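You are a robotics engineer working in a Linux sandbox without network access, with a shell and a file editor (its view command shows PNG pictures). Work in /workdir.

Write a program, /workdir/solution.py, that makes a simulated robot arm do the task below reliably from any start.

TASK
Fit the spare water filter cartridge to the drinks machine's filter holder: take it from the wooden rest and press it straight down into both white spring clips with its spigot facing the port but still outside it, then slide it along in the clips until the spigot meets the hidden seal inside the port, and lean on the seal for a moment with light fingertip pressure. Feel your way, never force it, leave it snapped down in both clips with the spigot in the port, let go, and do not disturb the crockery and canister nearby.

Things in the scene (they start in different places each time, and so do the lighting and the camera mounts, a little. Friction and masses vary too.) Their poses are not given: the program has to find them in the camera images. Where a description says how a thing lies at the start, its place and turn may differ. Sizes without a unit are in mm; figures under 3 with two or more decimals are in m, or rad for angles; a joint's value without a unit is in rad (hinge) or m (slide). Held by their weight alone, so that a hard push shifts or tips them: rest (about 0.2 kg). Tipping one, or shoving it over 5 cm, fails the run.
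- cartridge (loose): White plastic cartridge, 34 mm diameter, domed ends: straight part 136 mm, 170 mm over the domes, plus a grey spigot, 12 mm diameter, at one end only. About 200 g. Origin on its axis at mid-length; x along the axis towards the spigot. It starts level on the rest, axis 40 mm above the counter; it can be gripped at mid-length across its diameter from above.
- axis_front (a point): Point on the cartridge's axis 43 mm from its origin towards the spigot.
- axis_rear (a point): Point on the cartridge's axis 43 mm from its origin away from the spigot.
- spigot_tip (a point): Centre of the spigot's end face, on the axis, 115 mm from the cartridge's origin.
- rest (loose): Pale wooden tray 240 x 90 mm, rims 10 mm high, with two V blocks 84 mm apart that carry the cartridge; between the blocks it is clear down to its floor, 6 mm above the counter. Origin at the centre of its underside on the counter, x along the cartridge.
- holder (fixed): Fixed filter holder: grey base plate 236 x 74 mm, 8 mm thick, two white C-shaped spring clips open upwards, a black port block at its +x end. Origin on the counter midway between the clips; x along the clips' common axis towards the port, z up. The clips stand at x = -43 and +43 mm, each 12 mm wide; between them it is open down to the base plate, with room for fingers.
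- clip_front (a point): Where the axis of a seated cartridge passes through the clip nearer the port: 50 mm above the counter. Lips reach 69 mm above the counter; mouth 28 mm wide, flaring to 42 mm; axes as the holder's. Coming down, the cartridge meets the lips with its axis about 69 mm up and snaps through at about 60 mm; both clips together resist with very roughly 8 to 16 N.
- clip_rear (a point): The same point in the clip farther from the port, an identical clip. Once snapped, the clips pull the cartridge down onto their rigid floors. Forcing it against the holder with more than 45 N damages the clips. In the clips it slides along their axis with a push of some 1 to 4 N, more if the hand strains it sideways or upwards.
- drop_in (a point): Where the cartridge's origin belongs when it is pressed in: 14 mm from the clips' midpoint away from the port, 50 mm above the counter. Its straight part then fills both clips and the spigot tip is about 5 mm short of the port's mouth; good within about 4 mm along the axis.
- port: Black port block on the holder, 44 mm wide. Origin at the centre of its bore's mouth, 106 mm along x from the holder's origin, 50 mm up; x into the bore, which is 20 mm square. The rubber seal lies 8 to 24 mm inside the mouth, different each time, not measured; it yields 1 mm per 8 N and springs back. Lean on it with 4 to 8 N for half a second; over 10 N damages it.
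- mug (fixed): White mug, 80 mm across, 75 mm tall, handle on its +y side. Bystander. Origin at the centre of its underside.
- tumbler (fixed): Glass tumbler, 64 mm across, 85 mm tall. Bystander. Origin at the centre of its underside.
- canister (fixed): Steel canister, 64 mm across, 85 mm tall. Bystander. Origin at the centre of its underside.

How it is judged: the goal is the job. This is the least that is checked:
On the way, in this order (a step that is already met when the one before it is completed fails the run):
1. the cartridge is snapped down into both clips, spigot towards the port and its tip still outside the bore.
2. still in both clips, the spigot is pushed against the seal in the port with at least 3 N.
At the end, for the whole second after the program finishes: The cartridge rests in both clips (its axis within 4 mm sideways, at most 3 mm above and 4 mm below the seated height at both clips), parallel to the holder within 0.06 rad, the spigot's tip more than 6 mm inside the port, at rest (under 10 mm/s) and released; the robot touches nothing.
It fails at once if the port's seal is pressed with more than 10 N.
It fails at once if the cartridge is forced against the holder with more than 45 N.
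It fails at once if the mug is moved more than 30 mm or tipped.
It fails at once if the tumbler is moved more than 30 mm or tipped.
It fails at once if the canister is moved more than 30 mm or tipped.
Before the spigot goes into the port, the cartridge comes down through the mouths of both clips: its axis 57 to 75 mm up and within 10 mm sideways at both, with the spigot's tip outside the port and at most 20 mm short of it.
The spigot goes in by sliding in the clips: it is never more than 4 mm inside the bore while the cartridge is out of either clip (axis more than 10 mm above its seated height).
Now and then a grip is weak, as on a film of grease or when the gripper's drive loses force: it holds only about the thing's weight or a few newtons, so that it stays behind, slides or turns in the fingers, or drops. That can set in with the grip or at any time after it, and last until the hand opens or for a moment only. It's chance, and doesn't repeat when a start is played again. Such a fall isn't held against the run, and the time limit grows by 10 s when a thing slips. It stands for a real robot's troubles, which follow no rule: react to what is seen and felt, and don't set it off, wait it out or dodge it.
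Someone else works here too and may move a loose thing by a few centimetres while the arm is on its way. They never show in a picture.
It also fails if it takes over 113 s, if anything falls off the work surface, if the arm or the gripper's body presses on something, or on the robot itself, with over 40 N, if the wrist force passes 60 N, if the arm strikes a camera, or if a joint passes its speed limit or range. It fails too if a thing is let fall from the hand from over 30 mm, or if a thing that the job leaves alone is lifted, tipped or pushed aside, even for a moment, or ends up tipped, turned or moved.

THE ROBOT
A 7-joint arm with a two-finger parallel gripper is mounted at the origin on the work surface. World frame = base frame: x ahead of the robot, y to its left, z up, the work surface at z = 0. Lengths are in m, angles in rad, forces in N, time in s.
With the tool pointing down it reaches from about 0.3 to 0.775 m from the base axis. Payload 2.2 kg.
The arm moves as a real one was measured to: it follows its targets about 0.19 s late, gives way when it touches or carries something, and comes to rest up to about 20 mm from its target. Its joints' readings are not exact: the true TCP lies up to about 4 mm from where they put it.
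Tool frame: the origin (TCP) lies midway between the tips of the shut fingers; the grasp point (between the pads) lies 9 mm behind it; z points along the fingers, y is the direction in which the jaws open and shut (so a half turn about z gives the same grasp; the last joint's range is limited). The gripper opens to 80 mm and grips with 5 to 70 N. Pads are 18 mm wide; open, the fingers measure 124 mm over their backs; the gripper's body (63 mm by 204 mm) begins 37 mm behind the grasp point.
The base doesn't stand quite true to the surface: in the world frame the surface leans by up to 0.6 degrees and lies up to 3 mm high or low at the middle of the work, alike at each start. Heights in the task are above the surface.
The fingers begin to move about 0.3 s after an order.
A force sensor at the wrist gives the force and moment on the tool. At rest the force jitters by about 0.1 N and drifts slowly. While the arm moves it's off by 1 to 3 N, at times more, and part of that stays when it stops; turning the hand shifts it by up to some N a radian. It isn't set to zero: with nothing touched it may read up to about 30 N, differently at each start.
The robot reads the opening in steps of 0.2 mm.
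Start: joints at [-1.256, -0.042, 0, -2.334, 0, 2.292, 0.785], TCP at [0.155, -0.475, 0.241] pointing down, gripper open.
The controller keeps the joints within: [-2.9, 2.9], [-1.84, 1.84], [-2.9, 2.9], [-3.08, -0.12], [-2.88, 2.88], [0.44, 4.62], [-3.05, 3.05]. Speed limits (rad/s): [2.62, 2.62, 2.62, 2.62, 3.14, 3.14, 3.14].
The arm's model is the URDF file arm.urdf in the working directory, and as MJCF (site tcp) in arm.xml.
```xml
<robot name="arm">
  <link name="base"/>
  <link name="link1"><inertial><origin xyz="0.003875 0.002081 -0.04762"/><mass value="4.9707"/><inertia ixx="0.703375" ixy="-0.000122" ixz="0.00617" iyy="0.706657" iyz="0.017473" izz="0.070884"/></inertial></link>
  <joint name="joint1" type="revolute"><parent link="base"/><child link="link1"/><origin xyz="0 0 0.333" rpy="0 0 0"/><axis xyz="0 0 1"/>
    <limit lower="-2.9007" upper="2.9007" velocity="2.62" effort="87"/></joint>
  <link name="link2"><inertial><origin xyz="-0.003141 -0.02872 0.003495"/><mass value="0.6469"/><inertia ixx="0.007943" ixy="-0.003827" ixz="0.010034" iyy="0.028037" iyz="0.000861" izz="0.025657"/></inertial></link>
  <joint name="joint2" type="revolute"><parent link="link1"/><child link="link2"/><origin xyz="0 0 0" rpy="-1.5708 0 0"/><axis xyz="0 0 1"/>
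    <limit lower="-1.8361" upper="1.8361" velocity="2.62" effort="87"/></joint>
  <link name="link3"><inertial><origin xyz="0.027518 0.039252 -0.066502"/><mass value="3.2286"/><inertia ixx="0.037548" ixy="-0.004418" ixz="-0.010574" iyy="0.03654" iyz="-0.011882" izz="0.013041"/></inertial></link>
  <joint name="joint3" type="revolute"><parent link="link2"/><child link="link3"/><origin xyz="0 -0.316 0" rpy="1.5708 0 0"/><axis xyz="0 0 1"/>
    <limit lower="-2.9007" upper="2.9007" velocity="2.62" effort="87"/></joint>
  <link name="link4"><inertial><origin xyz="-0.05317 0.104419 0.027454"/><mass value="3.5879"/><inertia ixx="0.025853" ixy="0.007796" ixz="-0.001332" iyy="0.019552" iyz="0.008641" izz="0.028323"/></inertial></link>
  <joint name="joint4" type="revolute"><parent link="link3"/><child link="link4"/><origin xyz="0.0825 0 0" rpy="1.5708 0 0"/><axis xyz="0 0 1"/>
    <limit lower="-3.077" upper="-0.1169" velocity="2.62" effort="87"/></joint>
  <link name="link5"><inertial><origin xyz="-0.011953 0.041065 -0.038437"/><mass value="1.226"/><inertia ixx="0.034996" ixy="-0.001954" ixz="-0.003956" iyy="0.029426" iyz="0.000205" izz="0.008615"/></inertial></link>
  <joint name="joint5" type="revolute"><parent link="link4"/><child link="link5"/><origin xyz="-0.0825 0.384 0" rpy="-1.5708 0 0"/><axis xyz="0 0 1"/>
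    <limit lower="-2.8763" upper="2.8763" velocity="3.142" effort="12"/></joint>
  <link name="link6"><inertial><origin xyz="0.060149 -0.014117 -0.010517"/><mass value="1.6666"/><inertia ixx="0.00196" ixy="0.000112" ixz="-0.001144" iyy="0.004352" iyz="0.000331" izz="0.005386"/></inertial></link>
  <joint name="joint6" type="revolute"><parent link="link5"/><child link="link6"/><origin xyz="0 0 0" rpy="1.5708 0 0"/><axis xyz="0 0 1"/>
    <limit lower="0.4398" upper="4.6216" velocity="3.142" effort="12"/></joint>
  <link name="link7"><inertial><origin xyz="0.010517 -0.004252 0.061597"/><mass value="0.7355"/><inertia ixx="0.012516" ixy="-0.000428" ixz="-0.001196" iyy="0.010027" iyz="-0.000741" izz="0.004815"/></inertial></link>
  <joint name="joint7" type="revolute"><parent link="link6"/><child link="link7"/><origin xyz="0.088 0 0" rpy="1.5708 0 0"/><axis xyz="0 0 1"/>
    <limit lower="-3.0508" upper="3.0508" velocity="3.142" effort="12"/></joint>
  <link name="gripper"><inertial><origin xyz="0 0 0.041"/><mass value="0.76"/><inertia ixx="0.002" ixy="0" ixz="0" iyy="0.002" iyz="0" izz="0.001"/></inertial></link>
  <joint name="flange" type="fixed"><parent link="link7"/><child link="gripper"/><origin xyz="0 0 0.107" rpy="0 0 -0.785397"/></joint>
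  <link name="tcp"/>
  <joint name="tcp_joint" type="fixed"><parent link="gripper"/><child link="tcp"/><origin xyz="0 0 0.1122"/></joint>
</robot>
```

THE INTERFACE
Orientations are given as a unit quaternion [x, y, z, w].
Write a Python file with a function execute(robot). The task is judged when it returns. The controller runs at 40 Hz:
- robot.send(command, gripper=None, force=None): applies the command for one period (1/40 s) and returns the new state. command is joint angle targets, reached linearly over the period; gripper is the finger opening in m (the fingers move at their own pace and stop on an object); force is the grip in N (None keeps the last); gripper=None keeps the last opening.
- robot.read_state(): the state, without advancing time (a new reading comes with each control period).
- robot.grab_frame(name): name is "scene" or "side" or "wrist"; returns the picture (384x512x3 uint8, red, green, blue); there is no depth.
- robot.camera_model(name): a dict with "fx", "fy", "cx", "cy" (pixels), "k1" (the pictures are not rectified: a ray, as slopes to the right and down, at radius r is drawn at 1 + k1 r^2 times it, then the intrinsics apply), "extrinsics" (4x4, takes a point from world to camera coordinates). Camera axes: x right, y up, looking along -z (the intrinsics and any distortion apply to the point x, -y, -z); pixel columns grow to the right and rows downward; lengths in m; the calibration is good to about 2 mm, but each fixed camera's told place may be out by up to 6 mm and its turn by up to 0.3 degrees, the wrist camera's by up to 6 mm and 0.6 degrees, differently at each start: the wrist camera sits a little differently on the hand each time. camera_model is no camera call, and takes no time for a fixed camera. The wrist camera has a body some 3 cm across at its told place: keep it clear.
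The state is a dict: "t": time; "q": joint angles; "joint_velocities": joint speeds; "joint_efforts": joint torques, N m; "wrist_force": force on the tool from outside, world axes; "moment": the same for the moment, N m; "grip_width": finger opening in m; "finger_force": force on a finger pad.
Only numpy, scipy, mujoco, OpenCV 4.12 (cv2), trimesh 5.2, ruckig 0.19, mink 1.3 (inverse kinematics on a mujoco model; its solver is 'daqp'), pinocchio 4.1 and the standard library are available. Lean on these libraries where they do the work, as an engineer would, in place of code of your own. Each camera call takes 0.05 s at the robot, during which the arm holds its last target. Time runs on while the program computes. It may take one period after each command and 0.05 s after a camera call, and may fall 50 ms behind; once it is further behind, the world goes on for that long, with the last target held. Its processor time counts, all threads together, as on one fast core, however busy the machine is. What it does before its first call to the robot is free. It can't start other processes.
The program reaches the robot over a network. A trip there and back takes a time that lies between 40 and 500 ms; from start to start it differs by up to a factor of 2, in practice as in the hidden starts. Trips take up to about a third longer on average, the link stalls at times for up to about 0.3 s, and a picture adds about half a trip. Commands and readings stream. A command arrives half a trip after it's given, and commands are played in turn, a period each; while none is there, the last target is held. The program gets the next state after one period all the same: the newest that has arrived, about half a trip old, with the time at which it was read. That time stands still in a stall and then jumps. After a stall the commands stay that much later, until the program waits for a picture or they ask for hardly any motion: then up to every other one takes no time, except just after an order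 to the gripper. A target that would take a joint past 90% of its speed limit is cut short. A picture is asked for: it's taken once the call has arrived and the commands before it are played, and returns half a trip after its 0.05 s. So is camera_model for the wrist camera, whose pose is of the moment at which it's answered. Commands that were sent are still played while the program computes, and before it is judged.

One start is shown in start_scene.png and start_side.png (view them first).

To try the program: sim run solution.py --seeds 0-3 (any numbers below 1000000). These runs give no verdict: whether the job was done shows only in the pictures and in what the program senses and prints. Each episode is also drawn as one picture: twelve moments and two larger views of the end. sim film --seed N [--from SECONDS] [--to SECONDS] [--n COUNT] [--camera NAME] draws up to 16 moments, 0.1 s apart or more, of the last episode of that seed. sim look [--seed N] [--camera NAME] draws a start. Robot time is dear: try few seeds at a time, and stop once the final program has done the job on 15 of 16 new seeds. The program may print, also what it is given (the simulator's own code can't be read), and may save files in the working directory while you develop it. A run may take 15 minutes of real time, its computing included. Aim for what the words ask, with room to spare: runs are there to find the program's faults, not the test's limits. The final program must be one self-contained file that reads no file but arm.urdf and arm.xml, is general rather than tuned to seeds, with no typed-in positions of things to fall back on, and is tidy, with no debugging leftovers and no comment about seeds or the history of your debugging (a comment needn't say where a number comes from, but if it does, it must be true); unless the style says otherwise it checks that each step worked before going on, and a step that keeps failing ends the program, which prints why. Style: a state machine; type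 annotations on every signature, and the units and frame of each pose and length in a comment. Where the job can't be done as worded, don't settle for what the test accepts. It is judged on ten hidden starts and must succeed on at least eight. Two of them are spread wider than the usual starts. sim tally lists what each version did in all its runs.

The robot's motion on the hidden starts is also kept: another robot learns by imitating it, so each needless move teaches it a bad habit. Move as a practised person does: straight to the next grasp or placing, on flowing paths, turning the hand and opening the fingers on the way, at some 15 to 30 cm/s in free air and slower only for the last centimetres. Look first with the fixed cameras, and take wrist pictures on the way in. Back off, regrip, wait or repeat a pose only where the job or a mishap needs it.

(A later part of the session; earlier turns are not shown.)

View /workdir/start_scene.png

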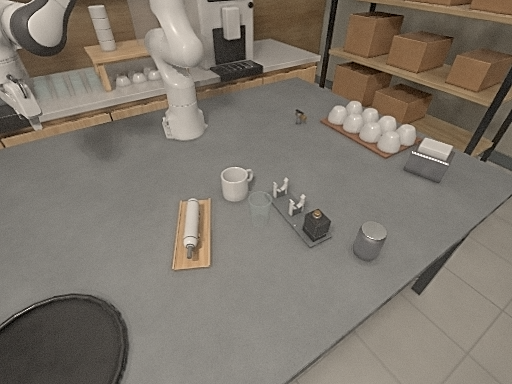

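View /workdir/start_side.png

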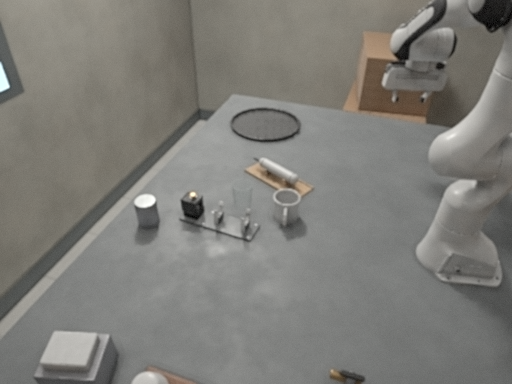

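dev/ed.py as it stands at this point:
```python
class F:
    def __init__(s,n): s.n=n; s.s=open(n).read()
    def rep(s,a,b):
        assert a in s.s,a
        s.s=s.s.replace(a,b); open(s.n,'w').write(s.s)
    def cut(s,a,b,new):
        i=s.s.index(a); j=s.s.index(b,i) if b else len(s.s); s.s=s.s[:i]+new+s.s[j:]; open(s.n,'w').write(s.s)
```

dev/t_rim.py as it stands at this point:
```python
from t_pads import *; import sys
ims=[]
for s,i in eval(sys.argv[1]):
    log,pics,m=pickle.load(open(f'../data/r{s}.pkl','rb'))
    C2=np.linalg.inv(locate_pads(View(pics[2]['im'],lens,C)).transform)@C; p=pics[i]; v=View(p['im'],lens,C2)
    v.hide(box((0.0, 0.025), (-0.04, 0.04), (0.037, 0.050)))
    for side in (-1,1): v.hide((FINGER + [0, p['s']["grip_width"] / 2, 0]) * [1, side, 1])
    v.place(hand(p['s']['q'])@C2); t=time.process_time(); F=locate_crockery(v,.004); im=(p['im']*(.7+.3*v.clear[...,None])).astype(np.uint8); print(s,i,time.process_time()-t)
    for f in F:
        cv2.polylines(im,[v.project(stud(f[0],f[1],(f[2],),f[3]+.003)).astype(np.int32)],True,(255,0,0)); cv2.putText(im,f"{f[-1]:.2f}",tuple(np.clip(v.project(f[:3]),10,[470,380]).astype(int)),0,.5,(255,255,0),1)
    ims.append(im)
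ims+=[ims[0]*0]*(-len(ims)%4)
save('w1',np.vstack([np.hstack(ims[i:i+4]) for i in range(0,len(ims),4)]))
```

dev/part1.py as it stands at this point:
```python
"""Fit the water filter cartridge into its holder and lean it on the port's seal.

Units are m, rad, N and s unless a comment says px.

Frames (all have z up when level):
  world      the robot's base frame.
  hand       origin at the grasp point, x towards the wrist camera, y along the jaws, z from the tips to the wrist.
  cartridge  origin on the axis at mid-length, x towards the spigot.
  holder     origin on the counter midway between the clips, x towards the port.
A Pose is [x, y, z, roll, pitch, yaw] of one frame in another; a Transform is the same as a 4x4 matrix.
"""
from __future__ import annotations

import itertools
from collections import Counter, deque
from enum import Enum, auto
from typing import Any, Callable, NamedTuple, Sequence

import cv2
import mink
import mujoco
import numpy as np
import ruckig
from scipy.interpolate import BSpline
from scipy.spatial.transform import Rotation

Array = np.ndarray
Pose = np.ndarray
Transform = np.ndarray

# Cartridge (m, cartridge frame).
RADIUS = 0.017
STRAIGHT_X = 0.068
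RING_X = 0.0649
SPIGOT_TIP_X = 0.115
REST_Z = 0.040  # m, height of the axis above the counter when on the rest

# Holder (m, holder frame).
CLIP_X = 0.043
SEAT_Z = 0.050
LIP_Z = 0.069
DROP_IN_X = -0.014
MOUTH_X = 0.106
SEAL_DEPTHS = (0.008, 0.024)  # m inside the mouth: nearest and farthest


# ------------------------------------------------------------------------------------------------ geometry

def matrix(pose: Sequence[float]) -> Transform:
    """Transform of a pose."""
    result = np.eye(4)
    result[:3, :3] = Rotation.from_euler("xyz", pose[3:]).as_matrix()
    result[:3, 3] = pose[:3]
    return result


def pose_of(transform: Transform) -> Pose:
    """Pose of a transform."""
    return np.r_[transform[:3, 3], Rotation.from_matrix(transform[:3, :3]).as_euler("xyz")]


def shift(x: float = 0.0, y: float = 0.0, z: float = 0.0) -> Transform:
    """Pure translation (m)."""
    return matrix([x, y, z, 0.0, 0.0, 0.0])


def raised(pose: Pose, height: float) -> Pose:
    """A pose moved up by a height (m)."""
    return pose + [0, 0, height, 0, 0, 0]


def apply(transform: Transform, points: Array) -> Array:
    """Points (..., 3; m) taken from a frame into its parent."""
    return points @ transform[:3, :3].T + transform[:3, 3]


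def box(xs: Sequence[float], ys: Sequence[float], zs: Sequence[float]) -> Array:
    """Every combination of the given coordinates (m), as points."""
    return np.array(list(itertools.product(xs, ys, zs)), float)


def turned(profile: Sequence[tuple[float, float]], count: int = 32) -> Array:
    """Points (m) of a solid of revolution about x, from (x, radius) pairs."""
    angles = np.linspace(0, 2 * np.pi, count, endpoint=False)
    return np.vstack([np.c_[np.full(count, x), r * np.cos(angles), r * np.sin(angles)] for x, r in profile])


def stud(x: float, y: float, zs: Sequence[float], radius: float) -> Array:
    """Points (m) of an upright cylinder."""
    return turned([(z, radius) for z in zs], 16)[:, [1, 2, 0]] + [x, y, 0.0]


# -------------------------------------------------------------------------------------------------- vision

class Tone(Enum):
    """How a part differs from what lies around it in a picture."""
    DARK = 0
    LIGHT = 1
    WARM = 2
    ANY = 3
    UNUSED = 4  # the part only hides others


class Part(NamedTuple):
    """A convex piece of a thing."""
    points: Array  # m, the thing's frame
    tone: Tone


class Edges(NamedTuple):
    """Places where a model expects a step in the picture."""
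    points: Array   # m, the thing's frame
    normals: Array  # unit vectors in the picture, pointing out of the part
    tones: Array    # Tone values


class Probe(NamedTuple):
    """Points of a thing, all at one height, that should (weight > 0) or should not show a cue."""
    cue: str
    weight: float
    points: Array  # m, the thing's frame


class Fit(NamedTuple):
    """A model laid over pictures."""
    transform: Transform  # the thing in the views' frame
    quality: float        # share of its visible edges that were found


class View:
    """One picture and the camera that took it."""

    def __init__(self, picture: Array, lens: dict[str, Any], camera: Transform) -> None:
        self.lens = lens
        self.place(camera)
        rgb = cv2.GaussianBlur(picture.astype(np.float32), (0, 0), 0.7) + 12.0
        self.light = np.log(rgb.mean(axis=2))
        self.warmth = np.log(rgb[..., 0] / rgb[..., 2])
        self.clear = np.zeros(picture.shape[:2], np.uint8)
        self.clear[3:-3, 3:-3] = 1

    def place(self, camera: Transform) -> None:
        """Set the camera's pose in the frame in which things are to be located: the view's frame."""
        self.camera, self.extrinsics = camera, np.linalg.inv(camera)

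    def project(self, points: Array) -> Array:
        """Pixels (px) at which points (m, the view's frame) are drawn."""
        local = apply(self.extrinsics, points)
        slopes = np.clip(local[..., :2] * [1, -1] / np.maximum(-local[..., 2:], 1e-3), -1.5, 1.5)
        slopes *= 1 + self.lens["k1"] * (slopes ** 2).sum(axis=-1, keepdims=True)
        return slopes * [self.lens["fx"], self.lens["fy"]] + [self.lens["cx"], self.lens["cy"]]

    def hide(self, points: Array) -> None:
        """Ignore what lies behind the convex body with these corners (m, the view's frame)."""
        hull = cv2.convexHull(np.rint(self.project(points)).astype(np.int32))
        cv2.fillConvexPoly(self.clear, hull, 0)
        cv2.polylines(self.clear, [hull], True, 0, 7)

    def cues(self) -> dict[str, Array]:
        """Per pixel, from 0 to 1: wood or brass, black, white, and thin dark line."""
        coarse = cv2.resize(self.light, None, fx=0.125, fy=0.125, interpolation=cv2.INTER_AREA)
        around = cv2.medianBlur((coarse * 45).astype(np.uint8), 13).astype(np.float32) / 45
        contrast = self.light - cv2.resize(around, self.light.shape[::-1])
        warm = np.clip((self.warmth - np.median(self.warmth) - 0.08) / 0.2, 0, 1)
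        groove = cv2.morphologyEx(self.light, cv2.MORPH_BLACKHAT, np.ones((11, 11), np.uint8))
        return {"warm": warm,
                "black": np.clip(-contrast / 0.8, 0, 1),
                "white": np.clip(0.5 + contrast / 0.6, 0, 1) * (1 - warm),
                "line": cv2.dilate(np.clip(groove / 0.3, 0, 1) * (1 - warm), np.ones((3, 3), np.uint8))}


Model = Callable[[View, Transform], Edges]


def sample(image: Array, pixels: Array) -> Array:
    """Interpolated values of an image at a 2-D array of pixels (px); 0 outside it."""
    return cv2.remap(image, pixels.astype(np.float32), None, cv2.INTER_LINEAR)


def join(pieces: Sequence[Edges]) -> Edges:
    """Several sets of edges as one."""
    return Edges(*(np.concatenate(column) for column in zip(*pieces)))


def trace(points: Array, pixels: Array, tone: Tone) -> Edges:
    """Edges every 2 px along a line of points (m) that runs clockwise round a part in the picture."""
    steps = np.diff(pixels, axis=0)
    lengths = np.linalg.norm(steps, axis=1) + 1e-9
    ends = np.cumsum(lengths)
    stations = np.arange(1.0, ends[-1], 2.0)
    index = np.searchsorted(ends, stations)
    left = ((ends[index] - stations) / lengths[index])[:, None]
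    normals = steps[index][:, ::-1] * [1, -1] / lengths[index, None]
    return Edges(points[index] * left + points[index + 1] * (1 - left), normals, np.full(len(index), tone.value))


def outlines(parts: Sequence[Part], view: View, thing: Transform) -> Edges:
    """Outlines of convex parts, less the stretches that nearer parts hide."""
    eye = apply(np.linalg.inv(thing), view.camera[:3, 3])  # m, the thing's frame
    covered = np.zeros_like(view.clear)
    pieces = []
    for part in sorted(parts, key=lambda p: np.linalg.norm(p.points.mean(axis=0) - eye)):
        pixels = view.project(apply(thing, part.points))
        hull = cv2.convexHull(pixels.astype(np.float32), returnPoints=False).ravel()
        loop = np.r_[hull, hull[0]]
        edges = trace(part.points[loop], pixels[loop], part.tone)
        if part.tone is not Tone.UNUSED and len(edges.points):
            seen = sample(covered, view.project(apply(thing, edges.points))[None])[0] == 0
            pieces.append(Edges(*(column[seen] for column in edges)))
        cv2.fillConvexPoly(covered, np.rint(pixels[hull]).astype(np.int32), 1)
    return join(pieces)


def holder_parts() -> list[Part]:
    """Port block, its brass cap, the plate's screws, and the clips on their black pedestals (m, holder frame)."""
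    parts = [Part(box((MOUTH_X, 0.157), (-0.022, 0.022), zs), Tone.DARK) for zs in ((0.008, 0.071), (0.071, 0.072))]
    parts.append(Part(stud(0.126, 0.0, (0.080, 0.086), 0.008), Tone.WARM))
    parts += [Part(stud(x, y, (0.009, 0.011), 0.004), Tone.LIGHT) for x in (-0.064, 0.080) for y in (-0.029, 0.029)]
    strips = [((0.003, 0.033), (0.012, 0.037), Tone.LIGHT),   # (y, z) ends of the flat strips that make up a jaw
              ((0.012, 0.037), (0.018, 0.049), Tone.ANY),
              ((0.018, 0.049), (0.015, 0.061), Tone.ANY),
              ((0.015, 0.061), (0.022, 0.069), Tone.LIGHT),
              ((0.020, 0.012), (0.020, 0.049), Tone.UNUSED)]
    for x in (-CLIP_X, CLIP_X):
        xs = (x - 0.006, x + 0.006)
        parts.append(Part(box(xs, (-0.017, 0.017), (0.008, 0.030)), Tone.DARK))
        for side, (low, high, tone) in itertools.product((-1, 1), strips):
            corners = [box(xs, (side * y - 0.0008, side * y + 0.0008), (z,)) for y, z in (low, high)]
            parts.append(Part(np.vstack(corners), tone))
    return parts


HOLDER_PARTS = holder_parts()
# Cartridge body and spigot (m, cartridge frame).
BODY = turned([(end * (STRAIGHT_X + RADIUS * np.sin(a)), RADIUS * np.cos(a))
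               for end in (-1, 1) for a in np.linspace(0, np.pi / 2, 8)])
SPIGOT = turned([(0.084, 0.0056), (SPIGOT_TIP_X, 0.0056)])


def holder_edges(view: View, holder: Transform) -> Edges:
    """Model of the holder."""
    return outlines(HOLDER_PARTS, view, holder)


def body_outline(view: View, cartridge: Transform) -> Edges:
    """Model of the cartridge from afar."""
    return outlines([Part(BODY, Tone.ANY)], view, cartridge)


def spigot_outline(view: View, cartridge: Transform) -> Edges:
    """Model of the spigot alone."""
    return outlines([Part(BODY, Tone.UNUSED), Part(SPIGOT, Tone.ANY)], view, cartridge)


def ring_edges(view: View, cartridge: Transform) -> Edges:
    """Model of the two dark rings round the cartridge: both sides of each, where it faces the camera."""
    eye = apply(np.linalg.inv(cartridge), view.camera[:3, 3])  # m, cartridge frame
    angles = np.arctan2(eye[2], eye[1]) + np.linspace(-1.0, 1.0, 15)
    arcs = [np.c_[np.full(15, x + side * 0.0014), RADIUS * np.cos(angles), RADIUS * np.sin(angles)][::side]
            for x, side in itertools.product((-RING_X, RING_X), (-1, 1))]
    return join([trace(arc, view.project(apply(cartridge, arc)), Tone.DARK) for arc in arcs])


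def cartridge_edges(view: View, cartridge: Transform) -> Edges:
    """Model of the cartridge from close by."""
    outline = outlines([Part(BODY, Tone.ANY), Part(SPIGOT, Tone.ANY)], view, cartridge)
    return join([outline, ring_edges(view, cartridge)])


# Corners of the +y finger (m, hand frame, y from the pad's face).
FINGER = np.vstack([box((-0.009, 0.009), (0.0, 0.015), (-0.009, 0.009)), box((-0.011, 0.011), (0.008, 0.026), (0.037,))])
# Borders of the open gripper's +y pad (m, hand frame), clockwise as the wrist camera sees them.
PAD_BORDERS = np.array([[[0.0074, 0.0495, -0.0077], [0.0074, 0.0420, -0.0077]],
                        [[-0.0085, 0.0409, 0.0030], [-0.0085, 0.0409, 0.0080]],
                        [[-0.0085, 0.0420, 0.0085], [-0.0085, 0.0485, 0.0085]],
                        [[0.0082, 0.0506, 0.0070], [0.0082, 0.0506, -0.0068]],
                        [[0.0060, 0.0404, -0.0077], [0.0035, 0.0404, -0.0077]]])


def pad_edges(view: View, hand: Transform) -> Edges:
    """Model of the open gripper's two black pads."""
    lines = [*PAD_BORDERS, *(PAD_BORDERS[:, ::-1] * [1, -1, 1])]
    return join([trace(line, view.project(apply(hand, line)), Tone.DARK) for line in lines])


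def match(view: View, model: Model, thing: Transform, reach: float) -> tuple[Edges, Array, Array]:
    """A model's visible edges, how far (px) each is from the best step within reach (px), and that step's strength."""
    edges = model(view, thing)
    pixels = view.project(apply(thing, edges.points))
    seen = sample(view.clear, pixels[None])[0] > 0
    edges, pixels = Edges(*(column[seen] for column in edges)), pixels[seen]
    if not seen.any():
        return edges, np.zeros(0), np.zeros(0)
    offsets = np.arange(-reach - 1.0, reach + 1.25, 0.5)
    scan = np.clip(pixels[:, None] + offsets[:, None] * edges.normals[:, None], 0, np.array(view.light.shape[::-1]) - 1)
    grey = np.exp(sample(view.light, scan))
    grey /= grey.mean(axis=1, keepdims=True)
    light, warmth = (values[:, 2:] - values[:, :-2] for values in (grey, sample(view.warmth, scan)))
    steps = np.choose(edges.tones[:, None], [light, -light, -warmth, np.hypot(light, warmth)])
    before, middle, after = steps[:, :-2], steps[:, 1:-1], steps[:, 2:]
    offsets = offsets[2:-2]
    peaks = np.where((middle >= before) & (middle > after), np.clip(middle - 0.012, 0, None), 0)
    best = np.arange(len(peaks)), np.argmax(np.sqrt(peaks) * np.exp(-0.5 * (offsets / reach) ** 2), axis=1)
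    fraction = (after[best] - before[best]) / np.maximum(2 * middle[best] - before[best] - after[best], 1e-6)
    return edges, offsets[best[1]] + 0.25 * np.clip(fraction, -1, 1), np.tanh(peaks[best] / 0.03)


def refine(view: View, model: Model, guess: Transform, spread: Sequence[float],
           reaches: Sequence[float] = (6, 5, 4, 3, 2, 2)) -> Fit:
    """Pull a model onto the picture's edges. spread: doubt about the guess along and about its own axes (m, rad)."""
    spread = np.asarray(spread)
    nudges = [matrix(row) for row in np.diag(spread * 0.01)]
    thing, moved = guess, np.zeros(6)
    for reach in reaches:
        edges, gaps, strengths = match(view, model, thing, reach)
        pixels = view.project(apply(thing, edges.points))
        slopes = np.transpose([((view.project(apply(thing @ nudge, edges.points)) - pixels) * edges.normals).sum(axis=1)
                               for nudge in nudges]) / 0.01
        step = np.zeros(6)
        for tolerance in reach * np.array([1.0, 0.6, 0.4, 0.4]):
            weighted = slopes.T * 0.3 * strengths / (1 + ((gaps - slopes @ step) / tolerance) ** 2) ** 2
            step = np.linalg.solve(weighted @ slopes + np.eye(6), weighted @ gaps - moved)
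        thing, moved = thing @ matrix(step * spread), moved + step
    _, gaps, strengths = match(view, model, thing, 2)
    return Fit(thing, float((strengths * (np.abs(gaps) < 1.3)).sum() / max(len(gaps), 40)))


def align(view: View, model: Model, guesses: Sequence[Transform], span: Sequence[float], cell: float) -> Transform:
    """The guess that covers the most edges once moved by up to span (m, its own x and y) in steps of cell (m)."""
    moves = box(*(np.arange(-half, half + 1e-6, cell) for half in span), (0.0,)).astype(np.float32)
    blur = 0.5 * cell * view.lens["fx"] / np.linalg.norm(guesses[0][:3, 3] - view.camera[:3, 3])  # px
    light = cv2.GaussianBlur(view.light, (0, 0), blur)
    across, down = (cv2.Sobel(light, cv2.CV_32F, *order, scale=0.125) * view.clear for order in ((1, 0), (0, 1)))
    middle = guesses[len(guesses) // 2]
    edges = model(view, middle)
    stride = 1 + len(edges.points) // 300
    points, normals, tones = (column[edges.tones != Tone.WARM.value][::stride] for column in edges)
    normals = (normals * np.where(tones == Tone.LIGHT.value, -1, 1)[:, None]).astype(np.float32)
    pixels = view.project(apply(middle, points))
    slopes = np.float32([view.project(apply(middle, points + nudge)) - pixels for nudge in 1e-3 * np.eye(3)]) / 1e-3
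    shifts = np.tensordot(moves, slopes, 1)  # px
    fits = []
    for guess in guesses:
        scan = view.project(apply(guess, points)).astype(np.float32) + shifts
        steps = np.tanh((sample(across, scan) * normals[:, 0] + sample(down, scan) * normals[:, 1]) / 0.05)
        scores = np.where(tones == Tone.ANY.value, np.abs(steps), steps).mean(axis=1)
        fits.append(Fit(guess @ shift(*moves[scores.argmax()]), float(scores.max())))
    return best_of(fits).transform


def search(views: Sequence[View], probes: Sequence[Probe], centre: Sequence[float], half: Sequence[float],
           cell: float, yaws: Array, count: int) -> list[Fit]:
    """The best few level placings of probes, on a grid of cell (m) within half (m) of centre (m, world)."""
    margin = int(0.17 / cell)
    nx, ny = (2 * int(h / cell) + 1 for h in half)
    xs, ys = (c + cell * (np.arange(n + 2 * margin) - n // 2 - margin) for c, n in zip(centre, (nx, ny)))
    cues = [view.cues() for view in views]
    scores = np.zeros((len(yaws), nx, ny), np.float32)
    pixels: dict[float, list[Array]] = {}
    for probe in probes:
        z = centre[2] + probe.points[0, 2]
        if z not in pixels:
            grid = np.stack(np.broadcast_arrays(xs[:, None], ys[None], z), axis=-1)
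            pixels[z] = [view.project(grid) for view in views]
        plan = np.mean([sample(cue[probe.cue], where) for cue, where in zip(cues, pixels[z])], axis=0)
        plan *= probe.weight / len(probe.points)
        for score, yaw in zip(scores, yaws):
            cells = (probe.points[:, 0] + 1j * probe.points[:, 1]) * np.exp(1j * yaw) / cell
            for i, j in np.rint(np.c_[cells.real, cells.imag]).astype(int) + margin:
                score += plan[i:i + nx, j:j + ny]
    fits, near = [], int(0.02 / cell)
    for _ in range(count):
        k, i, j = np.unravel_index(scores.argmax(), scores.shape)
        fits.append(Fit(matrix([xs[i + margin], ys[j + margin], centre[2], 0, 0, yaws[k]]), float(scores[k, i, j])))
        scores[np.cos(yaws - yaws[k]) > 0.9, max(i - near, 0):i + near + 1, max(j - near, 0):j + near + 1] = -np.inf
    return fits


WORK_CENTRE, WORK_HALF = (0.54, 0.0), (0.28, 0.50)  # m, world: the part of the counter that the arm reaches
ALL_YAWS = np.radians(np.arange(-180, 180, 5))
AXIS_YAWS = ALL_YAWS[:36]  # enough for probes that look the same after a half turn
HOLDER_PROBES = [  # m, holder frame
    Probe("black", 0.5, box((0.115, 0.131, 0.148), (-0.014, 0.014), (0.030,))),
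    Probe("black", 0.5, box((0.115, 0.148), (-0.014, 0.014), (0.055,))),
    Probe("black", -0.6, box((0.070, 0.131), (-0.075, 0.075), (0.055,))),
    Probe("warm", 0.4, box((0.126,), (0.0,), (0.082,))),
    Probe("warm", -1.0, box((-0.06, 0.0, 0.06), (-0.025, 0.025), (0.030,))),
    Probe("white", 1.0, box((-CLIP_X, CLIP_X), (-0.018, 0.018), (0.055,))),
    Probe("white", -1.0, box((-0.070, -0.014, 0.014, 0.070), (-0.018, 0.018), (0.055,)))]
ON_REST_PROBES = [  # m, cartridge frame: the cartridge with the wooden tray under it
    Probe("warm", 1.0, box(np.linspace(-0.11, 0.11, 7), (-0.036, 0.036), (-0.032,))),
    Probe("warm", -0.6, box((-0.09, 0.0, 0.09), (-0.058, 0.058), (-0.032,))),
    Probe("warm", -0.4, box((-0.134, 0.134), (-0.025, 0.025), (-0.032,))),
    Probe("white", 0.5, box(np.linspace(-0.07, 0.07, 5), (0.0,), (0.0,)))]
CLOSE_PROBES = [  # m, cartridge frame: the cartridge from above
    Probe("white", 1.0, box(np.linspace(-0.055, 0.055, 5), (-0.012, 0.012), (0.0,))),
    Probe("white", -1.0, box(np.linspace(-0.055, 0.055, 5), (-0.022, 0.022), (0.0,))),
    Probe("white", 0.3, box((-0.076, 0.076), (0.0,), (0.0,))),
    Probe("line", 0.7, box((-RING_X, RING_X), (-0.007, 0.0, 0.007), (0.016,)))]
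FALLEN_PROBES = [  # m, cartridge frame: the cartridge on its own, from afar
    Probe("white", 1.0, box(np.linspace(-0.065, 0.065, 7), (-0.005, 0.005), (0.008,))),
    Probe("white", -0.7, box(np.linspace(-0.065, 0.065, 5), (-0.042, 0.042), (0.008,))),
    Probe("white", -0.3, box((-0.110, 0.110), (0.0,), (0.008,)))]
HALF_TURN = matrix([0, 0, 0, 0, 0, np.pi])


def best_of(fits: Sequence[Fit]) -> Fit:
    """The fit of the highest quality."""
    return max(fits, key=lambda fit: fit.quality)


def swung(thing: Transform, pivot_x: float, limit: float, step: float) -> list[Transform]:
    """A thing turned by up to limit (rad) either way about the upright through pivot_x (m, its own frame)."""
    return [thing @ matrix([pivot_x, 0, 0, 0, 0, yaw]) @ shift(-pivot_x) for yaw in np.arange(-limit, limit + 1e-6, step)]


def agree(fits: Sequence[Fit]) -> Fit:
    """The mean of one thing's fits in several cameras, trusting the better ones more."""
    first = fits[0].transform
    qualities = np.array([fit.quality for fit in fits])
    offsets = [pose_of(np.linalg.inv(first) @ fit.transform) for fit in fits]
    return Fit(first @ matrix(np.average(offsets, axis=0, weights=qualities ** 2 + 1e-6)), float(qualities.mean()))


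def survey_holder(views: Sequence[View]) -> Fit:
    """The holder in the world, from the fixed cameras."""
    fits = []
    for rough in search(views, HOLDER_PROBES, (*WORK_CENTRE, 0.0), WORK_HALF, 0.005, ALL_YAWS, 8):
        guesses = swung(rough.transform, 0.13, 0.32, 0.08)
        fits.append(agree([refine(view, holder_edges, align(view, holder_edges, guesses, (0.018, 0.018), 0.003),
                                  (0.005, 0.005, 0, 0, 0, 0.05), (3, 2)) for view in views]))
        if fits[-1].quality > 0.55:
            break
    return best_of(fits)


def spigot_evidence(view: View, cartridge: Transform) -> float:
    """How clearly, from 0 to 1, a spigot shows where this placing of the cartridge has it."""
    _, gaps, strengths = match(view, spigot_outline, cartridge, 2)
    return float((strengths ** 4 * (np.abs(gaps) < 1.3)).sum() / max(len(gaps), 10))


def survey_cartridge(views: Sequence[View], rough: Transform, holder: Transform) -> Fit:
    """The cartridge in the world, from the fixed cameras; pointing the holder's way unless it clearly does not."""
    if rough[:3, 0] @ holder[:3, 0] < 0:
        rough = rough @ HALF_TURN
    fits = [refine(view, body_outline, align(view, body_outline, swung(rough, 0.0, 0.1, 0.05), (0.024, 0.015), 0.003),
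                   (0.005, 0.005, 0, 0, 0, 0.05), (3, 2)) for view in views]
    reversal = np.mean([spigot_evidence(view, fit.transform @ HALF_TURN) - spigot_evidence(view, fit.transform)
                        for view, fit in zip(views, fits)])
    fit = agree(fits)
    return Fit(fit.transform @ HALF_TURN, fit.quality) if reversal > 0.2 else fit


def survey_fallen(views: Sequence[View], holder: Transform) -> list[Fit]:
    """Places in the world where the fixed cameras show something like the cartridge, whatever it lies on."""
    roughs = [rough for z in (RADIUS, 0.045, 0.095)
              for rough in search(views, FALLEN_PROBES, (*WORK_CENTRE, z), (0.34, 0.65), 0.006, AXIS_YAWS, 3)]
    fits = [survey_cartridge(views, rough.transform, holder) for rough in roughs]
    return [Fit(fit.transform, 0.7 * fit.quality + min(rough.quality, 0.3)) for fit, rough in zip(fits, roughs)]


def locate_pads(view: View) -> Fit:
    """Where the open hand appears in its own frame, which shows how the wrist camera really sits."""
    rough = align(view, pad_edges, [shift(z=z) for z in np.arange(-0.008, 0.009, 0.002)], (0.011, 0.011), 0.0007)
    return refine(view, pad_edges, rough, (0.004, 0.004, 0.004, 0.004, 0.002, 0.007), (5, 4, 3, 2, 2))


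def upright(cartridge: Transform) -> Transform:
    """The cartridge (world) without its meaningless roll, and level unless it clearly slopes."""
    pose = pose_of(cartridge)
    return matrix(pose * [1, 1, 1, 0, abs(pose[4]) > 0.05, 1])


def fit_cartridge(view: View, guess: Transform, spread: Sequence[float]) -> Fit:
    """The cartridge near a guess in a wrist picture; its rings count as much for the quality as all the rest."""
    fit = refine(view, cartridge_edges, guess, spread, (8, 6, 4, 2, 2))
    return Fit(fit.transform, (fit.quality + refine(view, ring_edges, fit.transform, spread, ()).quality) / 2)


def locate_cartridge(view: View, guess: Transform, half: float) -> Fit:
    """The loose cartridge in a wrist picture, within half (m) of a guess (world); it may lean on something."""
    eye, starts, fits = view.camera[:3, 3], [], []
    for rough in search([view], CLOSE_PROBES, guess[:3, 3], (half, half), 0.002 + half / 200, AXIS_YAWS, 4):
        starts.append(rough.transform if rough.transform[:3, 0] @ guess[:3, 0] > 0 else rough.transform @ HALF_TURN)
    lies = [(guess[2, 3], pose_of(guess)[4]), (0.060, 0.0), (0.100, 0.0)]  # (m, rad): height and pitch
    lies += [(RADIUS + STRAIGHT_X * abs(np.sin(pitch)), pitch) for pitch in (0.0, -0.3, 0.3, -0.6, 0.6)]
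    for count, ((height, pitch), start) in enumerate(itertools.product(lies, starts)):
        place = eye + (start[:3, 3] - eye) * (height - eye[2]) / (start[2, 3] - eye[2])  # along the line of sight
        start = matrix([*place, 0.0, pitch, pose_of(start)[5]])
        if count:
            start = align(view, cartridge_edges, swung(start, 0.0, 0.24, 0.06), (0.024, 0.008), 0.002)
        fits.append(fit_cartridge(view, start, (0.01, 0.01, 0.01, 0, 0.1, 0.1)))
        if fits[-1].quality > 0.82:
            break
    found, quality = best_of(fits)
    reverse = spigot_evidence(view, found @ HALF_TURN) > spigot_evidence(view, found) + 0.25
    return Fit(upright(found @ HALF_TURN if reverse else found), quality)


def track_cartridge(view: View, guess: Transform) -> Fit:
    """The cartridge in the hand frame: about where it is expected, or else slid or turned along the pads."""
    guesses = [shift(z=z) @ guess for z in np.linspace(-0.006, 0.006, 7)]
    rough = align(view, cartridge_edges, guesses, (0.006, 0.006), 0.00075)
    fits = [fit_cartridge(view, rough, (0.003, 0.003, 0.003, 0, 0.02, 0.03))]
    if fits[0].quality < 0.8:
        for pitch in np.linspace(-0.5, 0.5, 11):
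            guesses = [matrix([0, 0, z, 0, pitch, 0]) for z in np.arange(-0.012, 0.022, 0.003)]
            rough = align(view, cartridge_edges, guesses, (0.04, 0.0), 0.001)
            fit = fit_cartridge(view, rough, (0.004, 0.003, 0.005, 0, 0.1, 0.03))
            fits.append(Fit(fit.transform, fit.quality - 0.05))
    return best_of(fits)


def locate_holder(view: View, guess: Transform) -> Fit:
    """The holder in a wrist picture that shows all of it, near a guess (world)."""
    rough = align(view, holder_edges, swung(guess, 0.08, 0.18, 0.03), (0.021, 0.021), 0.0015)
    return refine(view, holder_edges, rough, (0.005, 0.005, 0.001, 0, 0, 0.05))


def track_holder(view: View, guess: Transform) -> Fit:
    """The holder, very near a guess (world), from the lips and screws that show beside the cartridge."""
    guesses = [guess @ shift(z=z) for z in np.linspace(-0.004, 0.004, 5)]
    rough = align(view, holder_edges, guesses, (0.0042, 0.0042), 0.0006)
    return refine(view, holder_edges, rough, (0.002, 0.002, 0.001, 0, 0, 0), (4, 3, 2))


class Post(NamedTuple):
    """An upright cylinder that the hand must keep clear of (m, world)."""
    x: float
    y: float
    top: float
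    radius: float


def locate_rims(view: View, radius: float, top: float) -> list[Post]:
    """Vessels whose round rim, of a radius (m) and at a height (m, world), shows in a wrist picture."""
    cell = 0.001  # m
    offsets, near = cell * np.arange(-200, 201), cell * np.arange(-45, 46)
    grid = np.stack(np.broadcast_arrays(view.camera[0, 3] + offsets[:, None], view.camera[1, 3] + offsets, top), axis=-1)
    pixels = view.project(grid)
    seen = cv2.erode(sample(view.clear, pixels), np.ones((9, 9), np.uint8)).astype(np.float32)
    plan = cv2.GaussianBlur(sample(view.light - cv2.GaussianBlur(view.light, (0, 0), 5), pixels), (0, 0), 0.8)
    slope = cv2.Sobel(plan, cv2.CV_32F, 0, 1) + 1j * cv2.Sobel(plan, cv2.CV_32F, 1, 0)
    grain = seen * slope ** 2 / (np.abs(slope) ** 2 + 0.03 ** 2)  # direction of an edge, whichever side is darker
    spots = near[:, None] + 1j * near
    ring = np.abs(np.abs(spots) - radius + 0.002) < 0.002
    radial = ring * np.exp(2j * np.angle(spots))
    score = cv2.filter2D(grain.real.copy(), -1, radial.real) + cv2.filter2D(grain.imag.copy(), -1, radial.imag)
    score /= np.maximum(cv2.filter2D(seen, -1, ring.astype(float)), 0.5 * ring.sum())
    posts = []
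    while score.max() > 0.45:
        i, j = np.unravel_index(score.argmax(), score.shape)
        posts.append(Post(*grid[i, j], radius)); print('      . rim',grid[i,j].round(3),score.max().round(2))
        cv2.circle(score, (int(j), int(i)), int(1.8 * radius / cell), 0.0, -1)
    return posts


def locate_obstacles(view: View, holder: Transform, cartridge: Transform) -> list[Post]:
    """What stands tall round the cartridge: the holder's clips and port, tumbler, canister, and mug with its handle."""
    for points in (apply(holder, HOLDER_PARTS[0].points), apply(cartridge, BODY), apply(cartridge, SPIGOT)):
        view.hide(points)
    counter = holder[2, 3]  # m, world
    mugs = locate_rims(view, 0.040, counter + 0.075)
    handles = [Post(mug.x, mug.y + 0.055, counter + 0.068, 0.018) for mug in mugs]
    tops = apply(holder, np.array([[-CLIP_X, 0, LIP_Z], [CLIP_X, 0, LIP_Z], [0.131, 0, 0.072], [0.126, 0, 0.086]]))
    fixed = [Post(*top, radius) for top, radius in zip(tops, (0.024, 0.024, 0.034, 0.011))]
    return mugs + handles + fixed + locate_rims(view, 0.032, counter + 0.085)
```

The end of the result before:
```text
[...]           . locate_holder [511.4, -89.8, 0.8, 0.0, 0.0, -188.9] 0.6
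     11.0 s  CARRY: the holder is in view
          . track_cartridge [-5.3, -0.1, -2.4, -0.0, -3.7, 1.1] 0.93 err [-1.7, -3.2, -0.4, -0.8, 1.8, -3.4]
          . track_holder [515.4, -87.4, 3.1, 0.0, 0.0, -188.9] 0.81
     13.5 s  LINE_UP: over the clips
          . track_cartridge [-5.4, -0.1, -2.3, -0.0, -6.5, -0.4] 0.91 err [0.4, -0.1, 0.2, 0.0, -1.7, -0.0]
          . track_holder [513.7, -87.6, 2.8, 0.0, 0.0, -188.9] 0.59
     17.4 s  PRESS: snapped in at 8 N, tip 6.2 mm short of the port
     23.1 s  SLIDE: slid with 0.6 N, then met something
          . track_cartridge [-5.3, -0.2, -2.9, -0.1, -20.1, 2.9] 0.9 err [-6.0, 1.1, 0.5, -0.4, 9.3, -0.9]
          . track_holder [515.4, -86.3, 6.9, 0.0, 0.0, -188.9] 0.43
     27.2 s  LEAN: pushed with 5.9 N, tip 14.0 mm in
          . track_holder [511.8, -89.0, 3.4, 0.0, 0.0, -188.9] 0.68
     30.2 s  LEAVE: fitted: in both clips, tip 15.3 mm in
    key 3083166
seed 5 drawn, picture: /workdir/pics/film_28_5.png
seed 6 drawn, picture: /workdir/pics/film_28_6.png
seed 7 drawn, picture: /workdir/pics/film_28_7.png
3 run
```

```bash
cd /workdir/dev; export OMP_NUM_THREADS=1 OPENBLAS_NUM_THREADS=1; cp ../data/r13.pkl ../data/r1013.pkl; python - <<'E'
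import pickle,numpy as np
log,pics,m=pickle.load(open('../data/r13.pkl','rb'))
for i in (3,4): print('blocked',(pics[i]['s']['wrist_force']-pics[2]['s']['wrist_force']).round(2),(pics[i]['s']['moment']-pics[2]['s']['moment']).round(2))
for s in range(8):
    log,pics,m=pickle.load(open(f'../data/r{s}.pkl','rb')); i=3; print((pics[i]['s']['wrist_force']-pics[2]['s']['wrist_force']).round(2),(pics[i]['s']['moment']-pics[2]['s']['moment']).round(2))
from ed import F
f=F('part1.py')
f.cut("    score = cv2.filter2D(grain.real","    posts = []",'''    visible, aligned = fftconvolve(seen, ring, "same"), fftconvolve(grain, radial.conj(), "same")
    straight = fftconvolve(grain, ring, "same") * fftconvolve(seen, radial.conj(), "same") / np.maximum(visible, 1)
    score = (aligned - straight).real / np.maximum(visible, 0.5 * ring.sum())  # straight lines, like wood, score 0
''')
f.rep("from scipy.spatial","from scipy.signal import fftconvolve\nfrom scipy.spatial")
f.rep("score.max() > 0.45","score.max() > 0.3")
f.cut("    for points in (apply(holder, HOLDER_PARTS[0]","    handles =",'''    view.hide(apply(holder, HOLDER_PARTS[0].points))
    counter = holder[2, 3]                                                # m, world
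    axis = apply(cartridge, box(np.linspace(-0.08, 0.11, 20), (0,), (0,)))  # m, world

    def vessels(radius: float, height: float) -> list[Post]:
        """Rims of a size (m), less any that the cartridge would run through."""
        return [post for post in locate_rims(view, radius, counter + height) if post.gaps(axis).min() > -0.005]

    mugs = vessels(0.040, 0.075)
''')
f.rep("locate_rims(view, 0.032, counter + 0.085)","vessels(0.032, 0.085)")
f.rep('''    radius: float


def locate_rims''','''    radius: float

    def gaps(self, points: Array) -> Array:
        """How far (m) points (m, world) are outside it."""
        return np.maximum(np.hypot(points[:, 0] - self.x, points[:, 1] - self.y) - self.radius, points[:, 2] - self.top)


def locate_rims''')
t=F('t_rim.py'); t.rep("F=locate_crockery(v,.004)","print(s,i); F=locate_rims(v,.032,.088)+locate_rims(v,.04,.078)")
E
python t_rim.py "[(13,2),(9,2),(0,2),(3,2),(5,2),(6,2),(7,2),(4,2),(5,4),(6,4),(7,4),(2,4)]"
```

View /workdir/pics/w1.png

```text
blocked [-0.71 -0.14  3.74] [-0.25  0.28 -0.04]
blocked [-1.47 -1.18  8.35] [-0.74  0.59 -0.03]
[ 0.27  0.18 -0.03] [ 0.02 -0.01  0.01]
[0.19 0.09 0.07] [-0.03 -0.02 -0.02]
[ 0.08 -0.1  -0.21] [-0.02 -0.04  0.  ]
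[ 0.01 -0.08 -0.11] [-0.    0.01  0.  ]
[ 0.12  0.01 -0.27] [-0.01 -0.02  0.  ]
[-0.08 -0.16  0.19] [-0.01 -0.01  0.02]
[ 0.14 -0.06  0.1 ] [-0.  0. -0.]
[0.02 0.08 0.15] [-0.   -0.04 -0.02]
13 2
      . rim [ 0.58 -0.    0.09] 0.76
      . rim [0.7  0.04 0.09] 0.36
      . rim [ 0.48 -0.02  0.09] 0.31
      . rim [0.61 0.16 0.09] 0.31
      . rim [ 0.57 -0.    0.08] 0.34
13 2 0.20599458300000006
9 2
      . rim [ 0.5  -0.04  0.09] 0.82
      . rim [0.62 0.08 0.09] 0.42
      . rim [0.5  0.07 0.09] 0.35
      . rim [ 0.48 -0.04  0.08] 0.67
      . rim [0.63 0.08 0.08] 0.37
      . rim [0.5  0.07 0.08] 0.32
9 2 0.15433645299999998
0 2
      . rim [0.54 0.   0.09] 0.57
      . rim [ 0.46 -0.05  0.09] 0.53
      . rim [ 0.49 -0.14  0.09] 0.35
      . rim [ 0.52 -0.06  0.09] 0.32
      . rim [0.53 0.02 0.08] 0.44
      . rim [ 0.44 -0.04  0.08] 0.42
0 2 0.16638463599999986
3 2
      . rim [0.47 0.08 0.09] 0.45
      . rim [0.53 0.2  0.09] 0.42
      . rim [0.41 0.24 0.09] 0.35
      . rim [0.47 0.21 0.09] 0.31
      . rim [0.53 0.19 0.08] 0.41
      . rim [0.47 0.07 0.08] 0.41
      . rim [0.42 0.3  0.08] 0.31
3 2 0.14494966900000006
5 2
      . rim [ 0.57 -0.02  0.09] 0.79
      . rim [0.47 0.05 0.09] 0.51
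      . rim [0.62 0.09 0.09] 0.32
      . rim [0.61 0.18 0.09] 0.3
      . rim [ 0.57 -0.03  0.08] 0.55
      . rim [0.46 0.05 0.08] 0.41
5 2 0.15097813599999999
6 2
      . rim [ 0.66 -0.06  0.09] 0.49
      . rim [ 0.68 -0.2   0.09] 0.44
      . rim [ 0.56 -0.16  0.09] 0.37
      . rim [ 0.62 -0.18  0.09] 0.31
      . rim [ 0.66 -0.05  0.08] 0.41
      . rim [ 0.68 -0.2   0.08] 0.36
6 2 0.1397965280000002
7 2
      . rim [ 0.55 -0.04  0.09] 0.54
      . rim [ 0.6  -0.05  0.09] 0.43
      . rim [0.62 0.09 0.09] 0.37
      . rim [0.5  0.09 0.09] 0.34
      . rim [ 0.49 -0.03  0.09] 0.31
      . rim [ 0.59 -0.06  0.08] 0.49
      . rim [ 0.52 -0.05  0.08] 0.37
      . rim [0.63 0.09 0.08] 0.36
      . rim [0.56 0.02 0.08] 0.33
      . rim [0.48 0.16 0.08] 0.31
7 2 0.14621126800000006
4 2
      . rim [ 0.63 -0.32  0.09] 0.38
      . rim [ 0.54 -0.21  0.09] 0.31
      . rim [ 0.54 -0.27  0.09] 0.3
      . rim [ 0.64 -0.32  0.08] 0.34
4 2 0.13098759400000004
5 4
      . rim [ 0.58 -0.02  0.09] 0.61
      . rim [ 0.62 -0.26  0.09] 0.54
      . rim [ 0.61 -0.17  0.09] 0.4
      . rim [ 0.52 -0.23  0.09] 0.39
      . rim [ 0.54 -0.17  0.09] 0.3
      . rim [ 0.57 -0.    0.08] 0.46
      . rim [ 0.62 -0.26  0.08] 0.46
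      . rim [ 0.61 -0.18  0.08] 0.41
      . rim [ 0.51 -0.23  0.08] 0.32
5 4 0.1266951169999997
6 4
      . rim [0.53 0.02 0.09] 0.88
      . rim [ 0.42 -0.02  0.09] 0.65
      . rim [0.64 0.   0.09] 0.56
      . rim [0.65 0.21 0.09] 0.48
      . rim [0.46 0.03 0.09] 0.34
      . rim [0.65 0.15 0.09] 0.33
      . rim [ 0.54 -0.06  0.09] 0.31
      . rim [ 0.41 -0.03  0.08] 0.88
      . rim [0.66 0.22 0.08] 0.44
      . rim [ 0.66 -0.    0.08] 0.44
      . rim [0.62 0.14 0.08] 0.41
      . rim [0.53 0.02 0.08] 0.41
      . rim [0.46 0.02 0.08] 0.34
6 4 0.18795942900000018
7 4
      . rim [ 0.64 -0.1   0.09] 0.5
      . rim [ 0.62 -0.    0.09] 0.42
      . rim [ 0.48 -0.07  0.09] 0.39
      . rim [ 0.54 -0.08  0.09] 0.37
      . rim [0.67 0.04 0.09] 0.34
      . rim [0.61 0.11 0.09] 0.31
      . rim [ 0.65 -0.1   0.08] 0.43
      . rim [ 0.47 -0.07  0.08] 0.39
      . rim [0.68 0.04 0.08] 0.38
      . rim [0.56 0.01 0.08] 0.34
      . rim [0.61 0.13 0.08] 0.33
      . rim [0.53 0.13 0.08] 0.31
7 4 0.19419113600000015
2 4
      . rim [ 0.56 -0.    0.09] 0.78
      . rim [0.72 0.1  0.09] 0.54
      . rim [ 0.51 -0.15  0.09] 0.53
      . rim [0.57 0.13 0.09] 0.47
      . rim [ 0.49 -0.01  0.09] 0.44
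      . rim [0.63 0.11 0.09] 0.4
      . rim [0.71 0.03 0.09] 0.39
      . rim [ 0.46 -0.12  0.09] 0.35
      . rim [0.61 0.06 0.09] 0.34
      . rim [0.73 0.1  0.08] 0.58
      . rim [ 0.5  -0.16  0.08] 0.48
      . rim [0.55 0.01 0.08] 0.46
      . rim [ 0.47 -0.01  0.08] 0.39
      . rim [0.56 0.14 0.08] 0.36
      . rim [0.6  0.07 0.08] 0.36
      . rim [0.72 0.03 0.08] 0.34
2 4 0.1512960050000003
```

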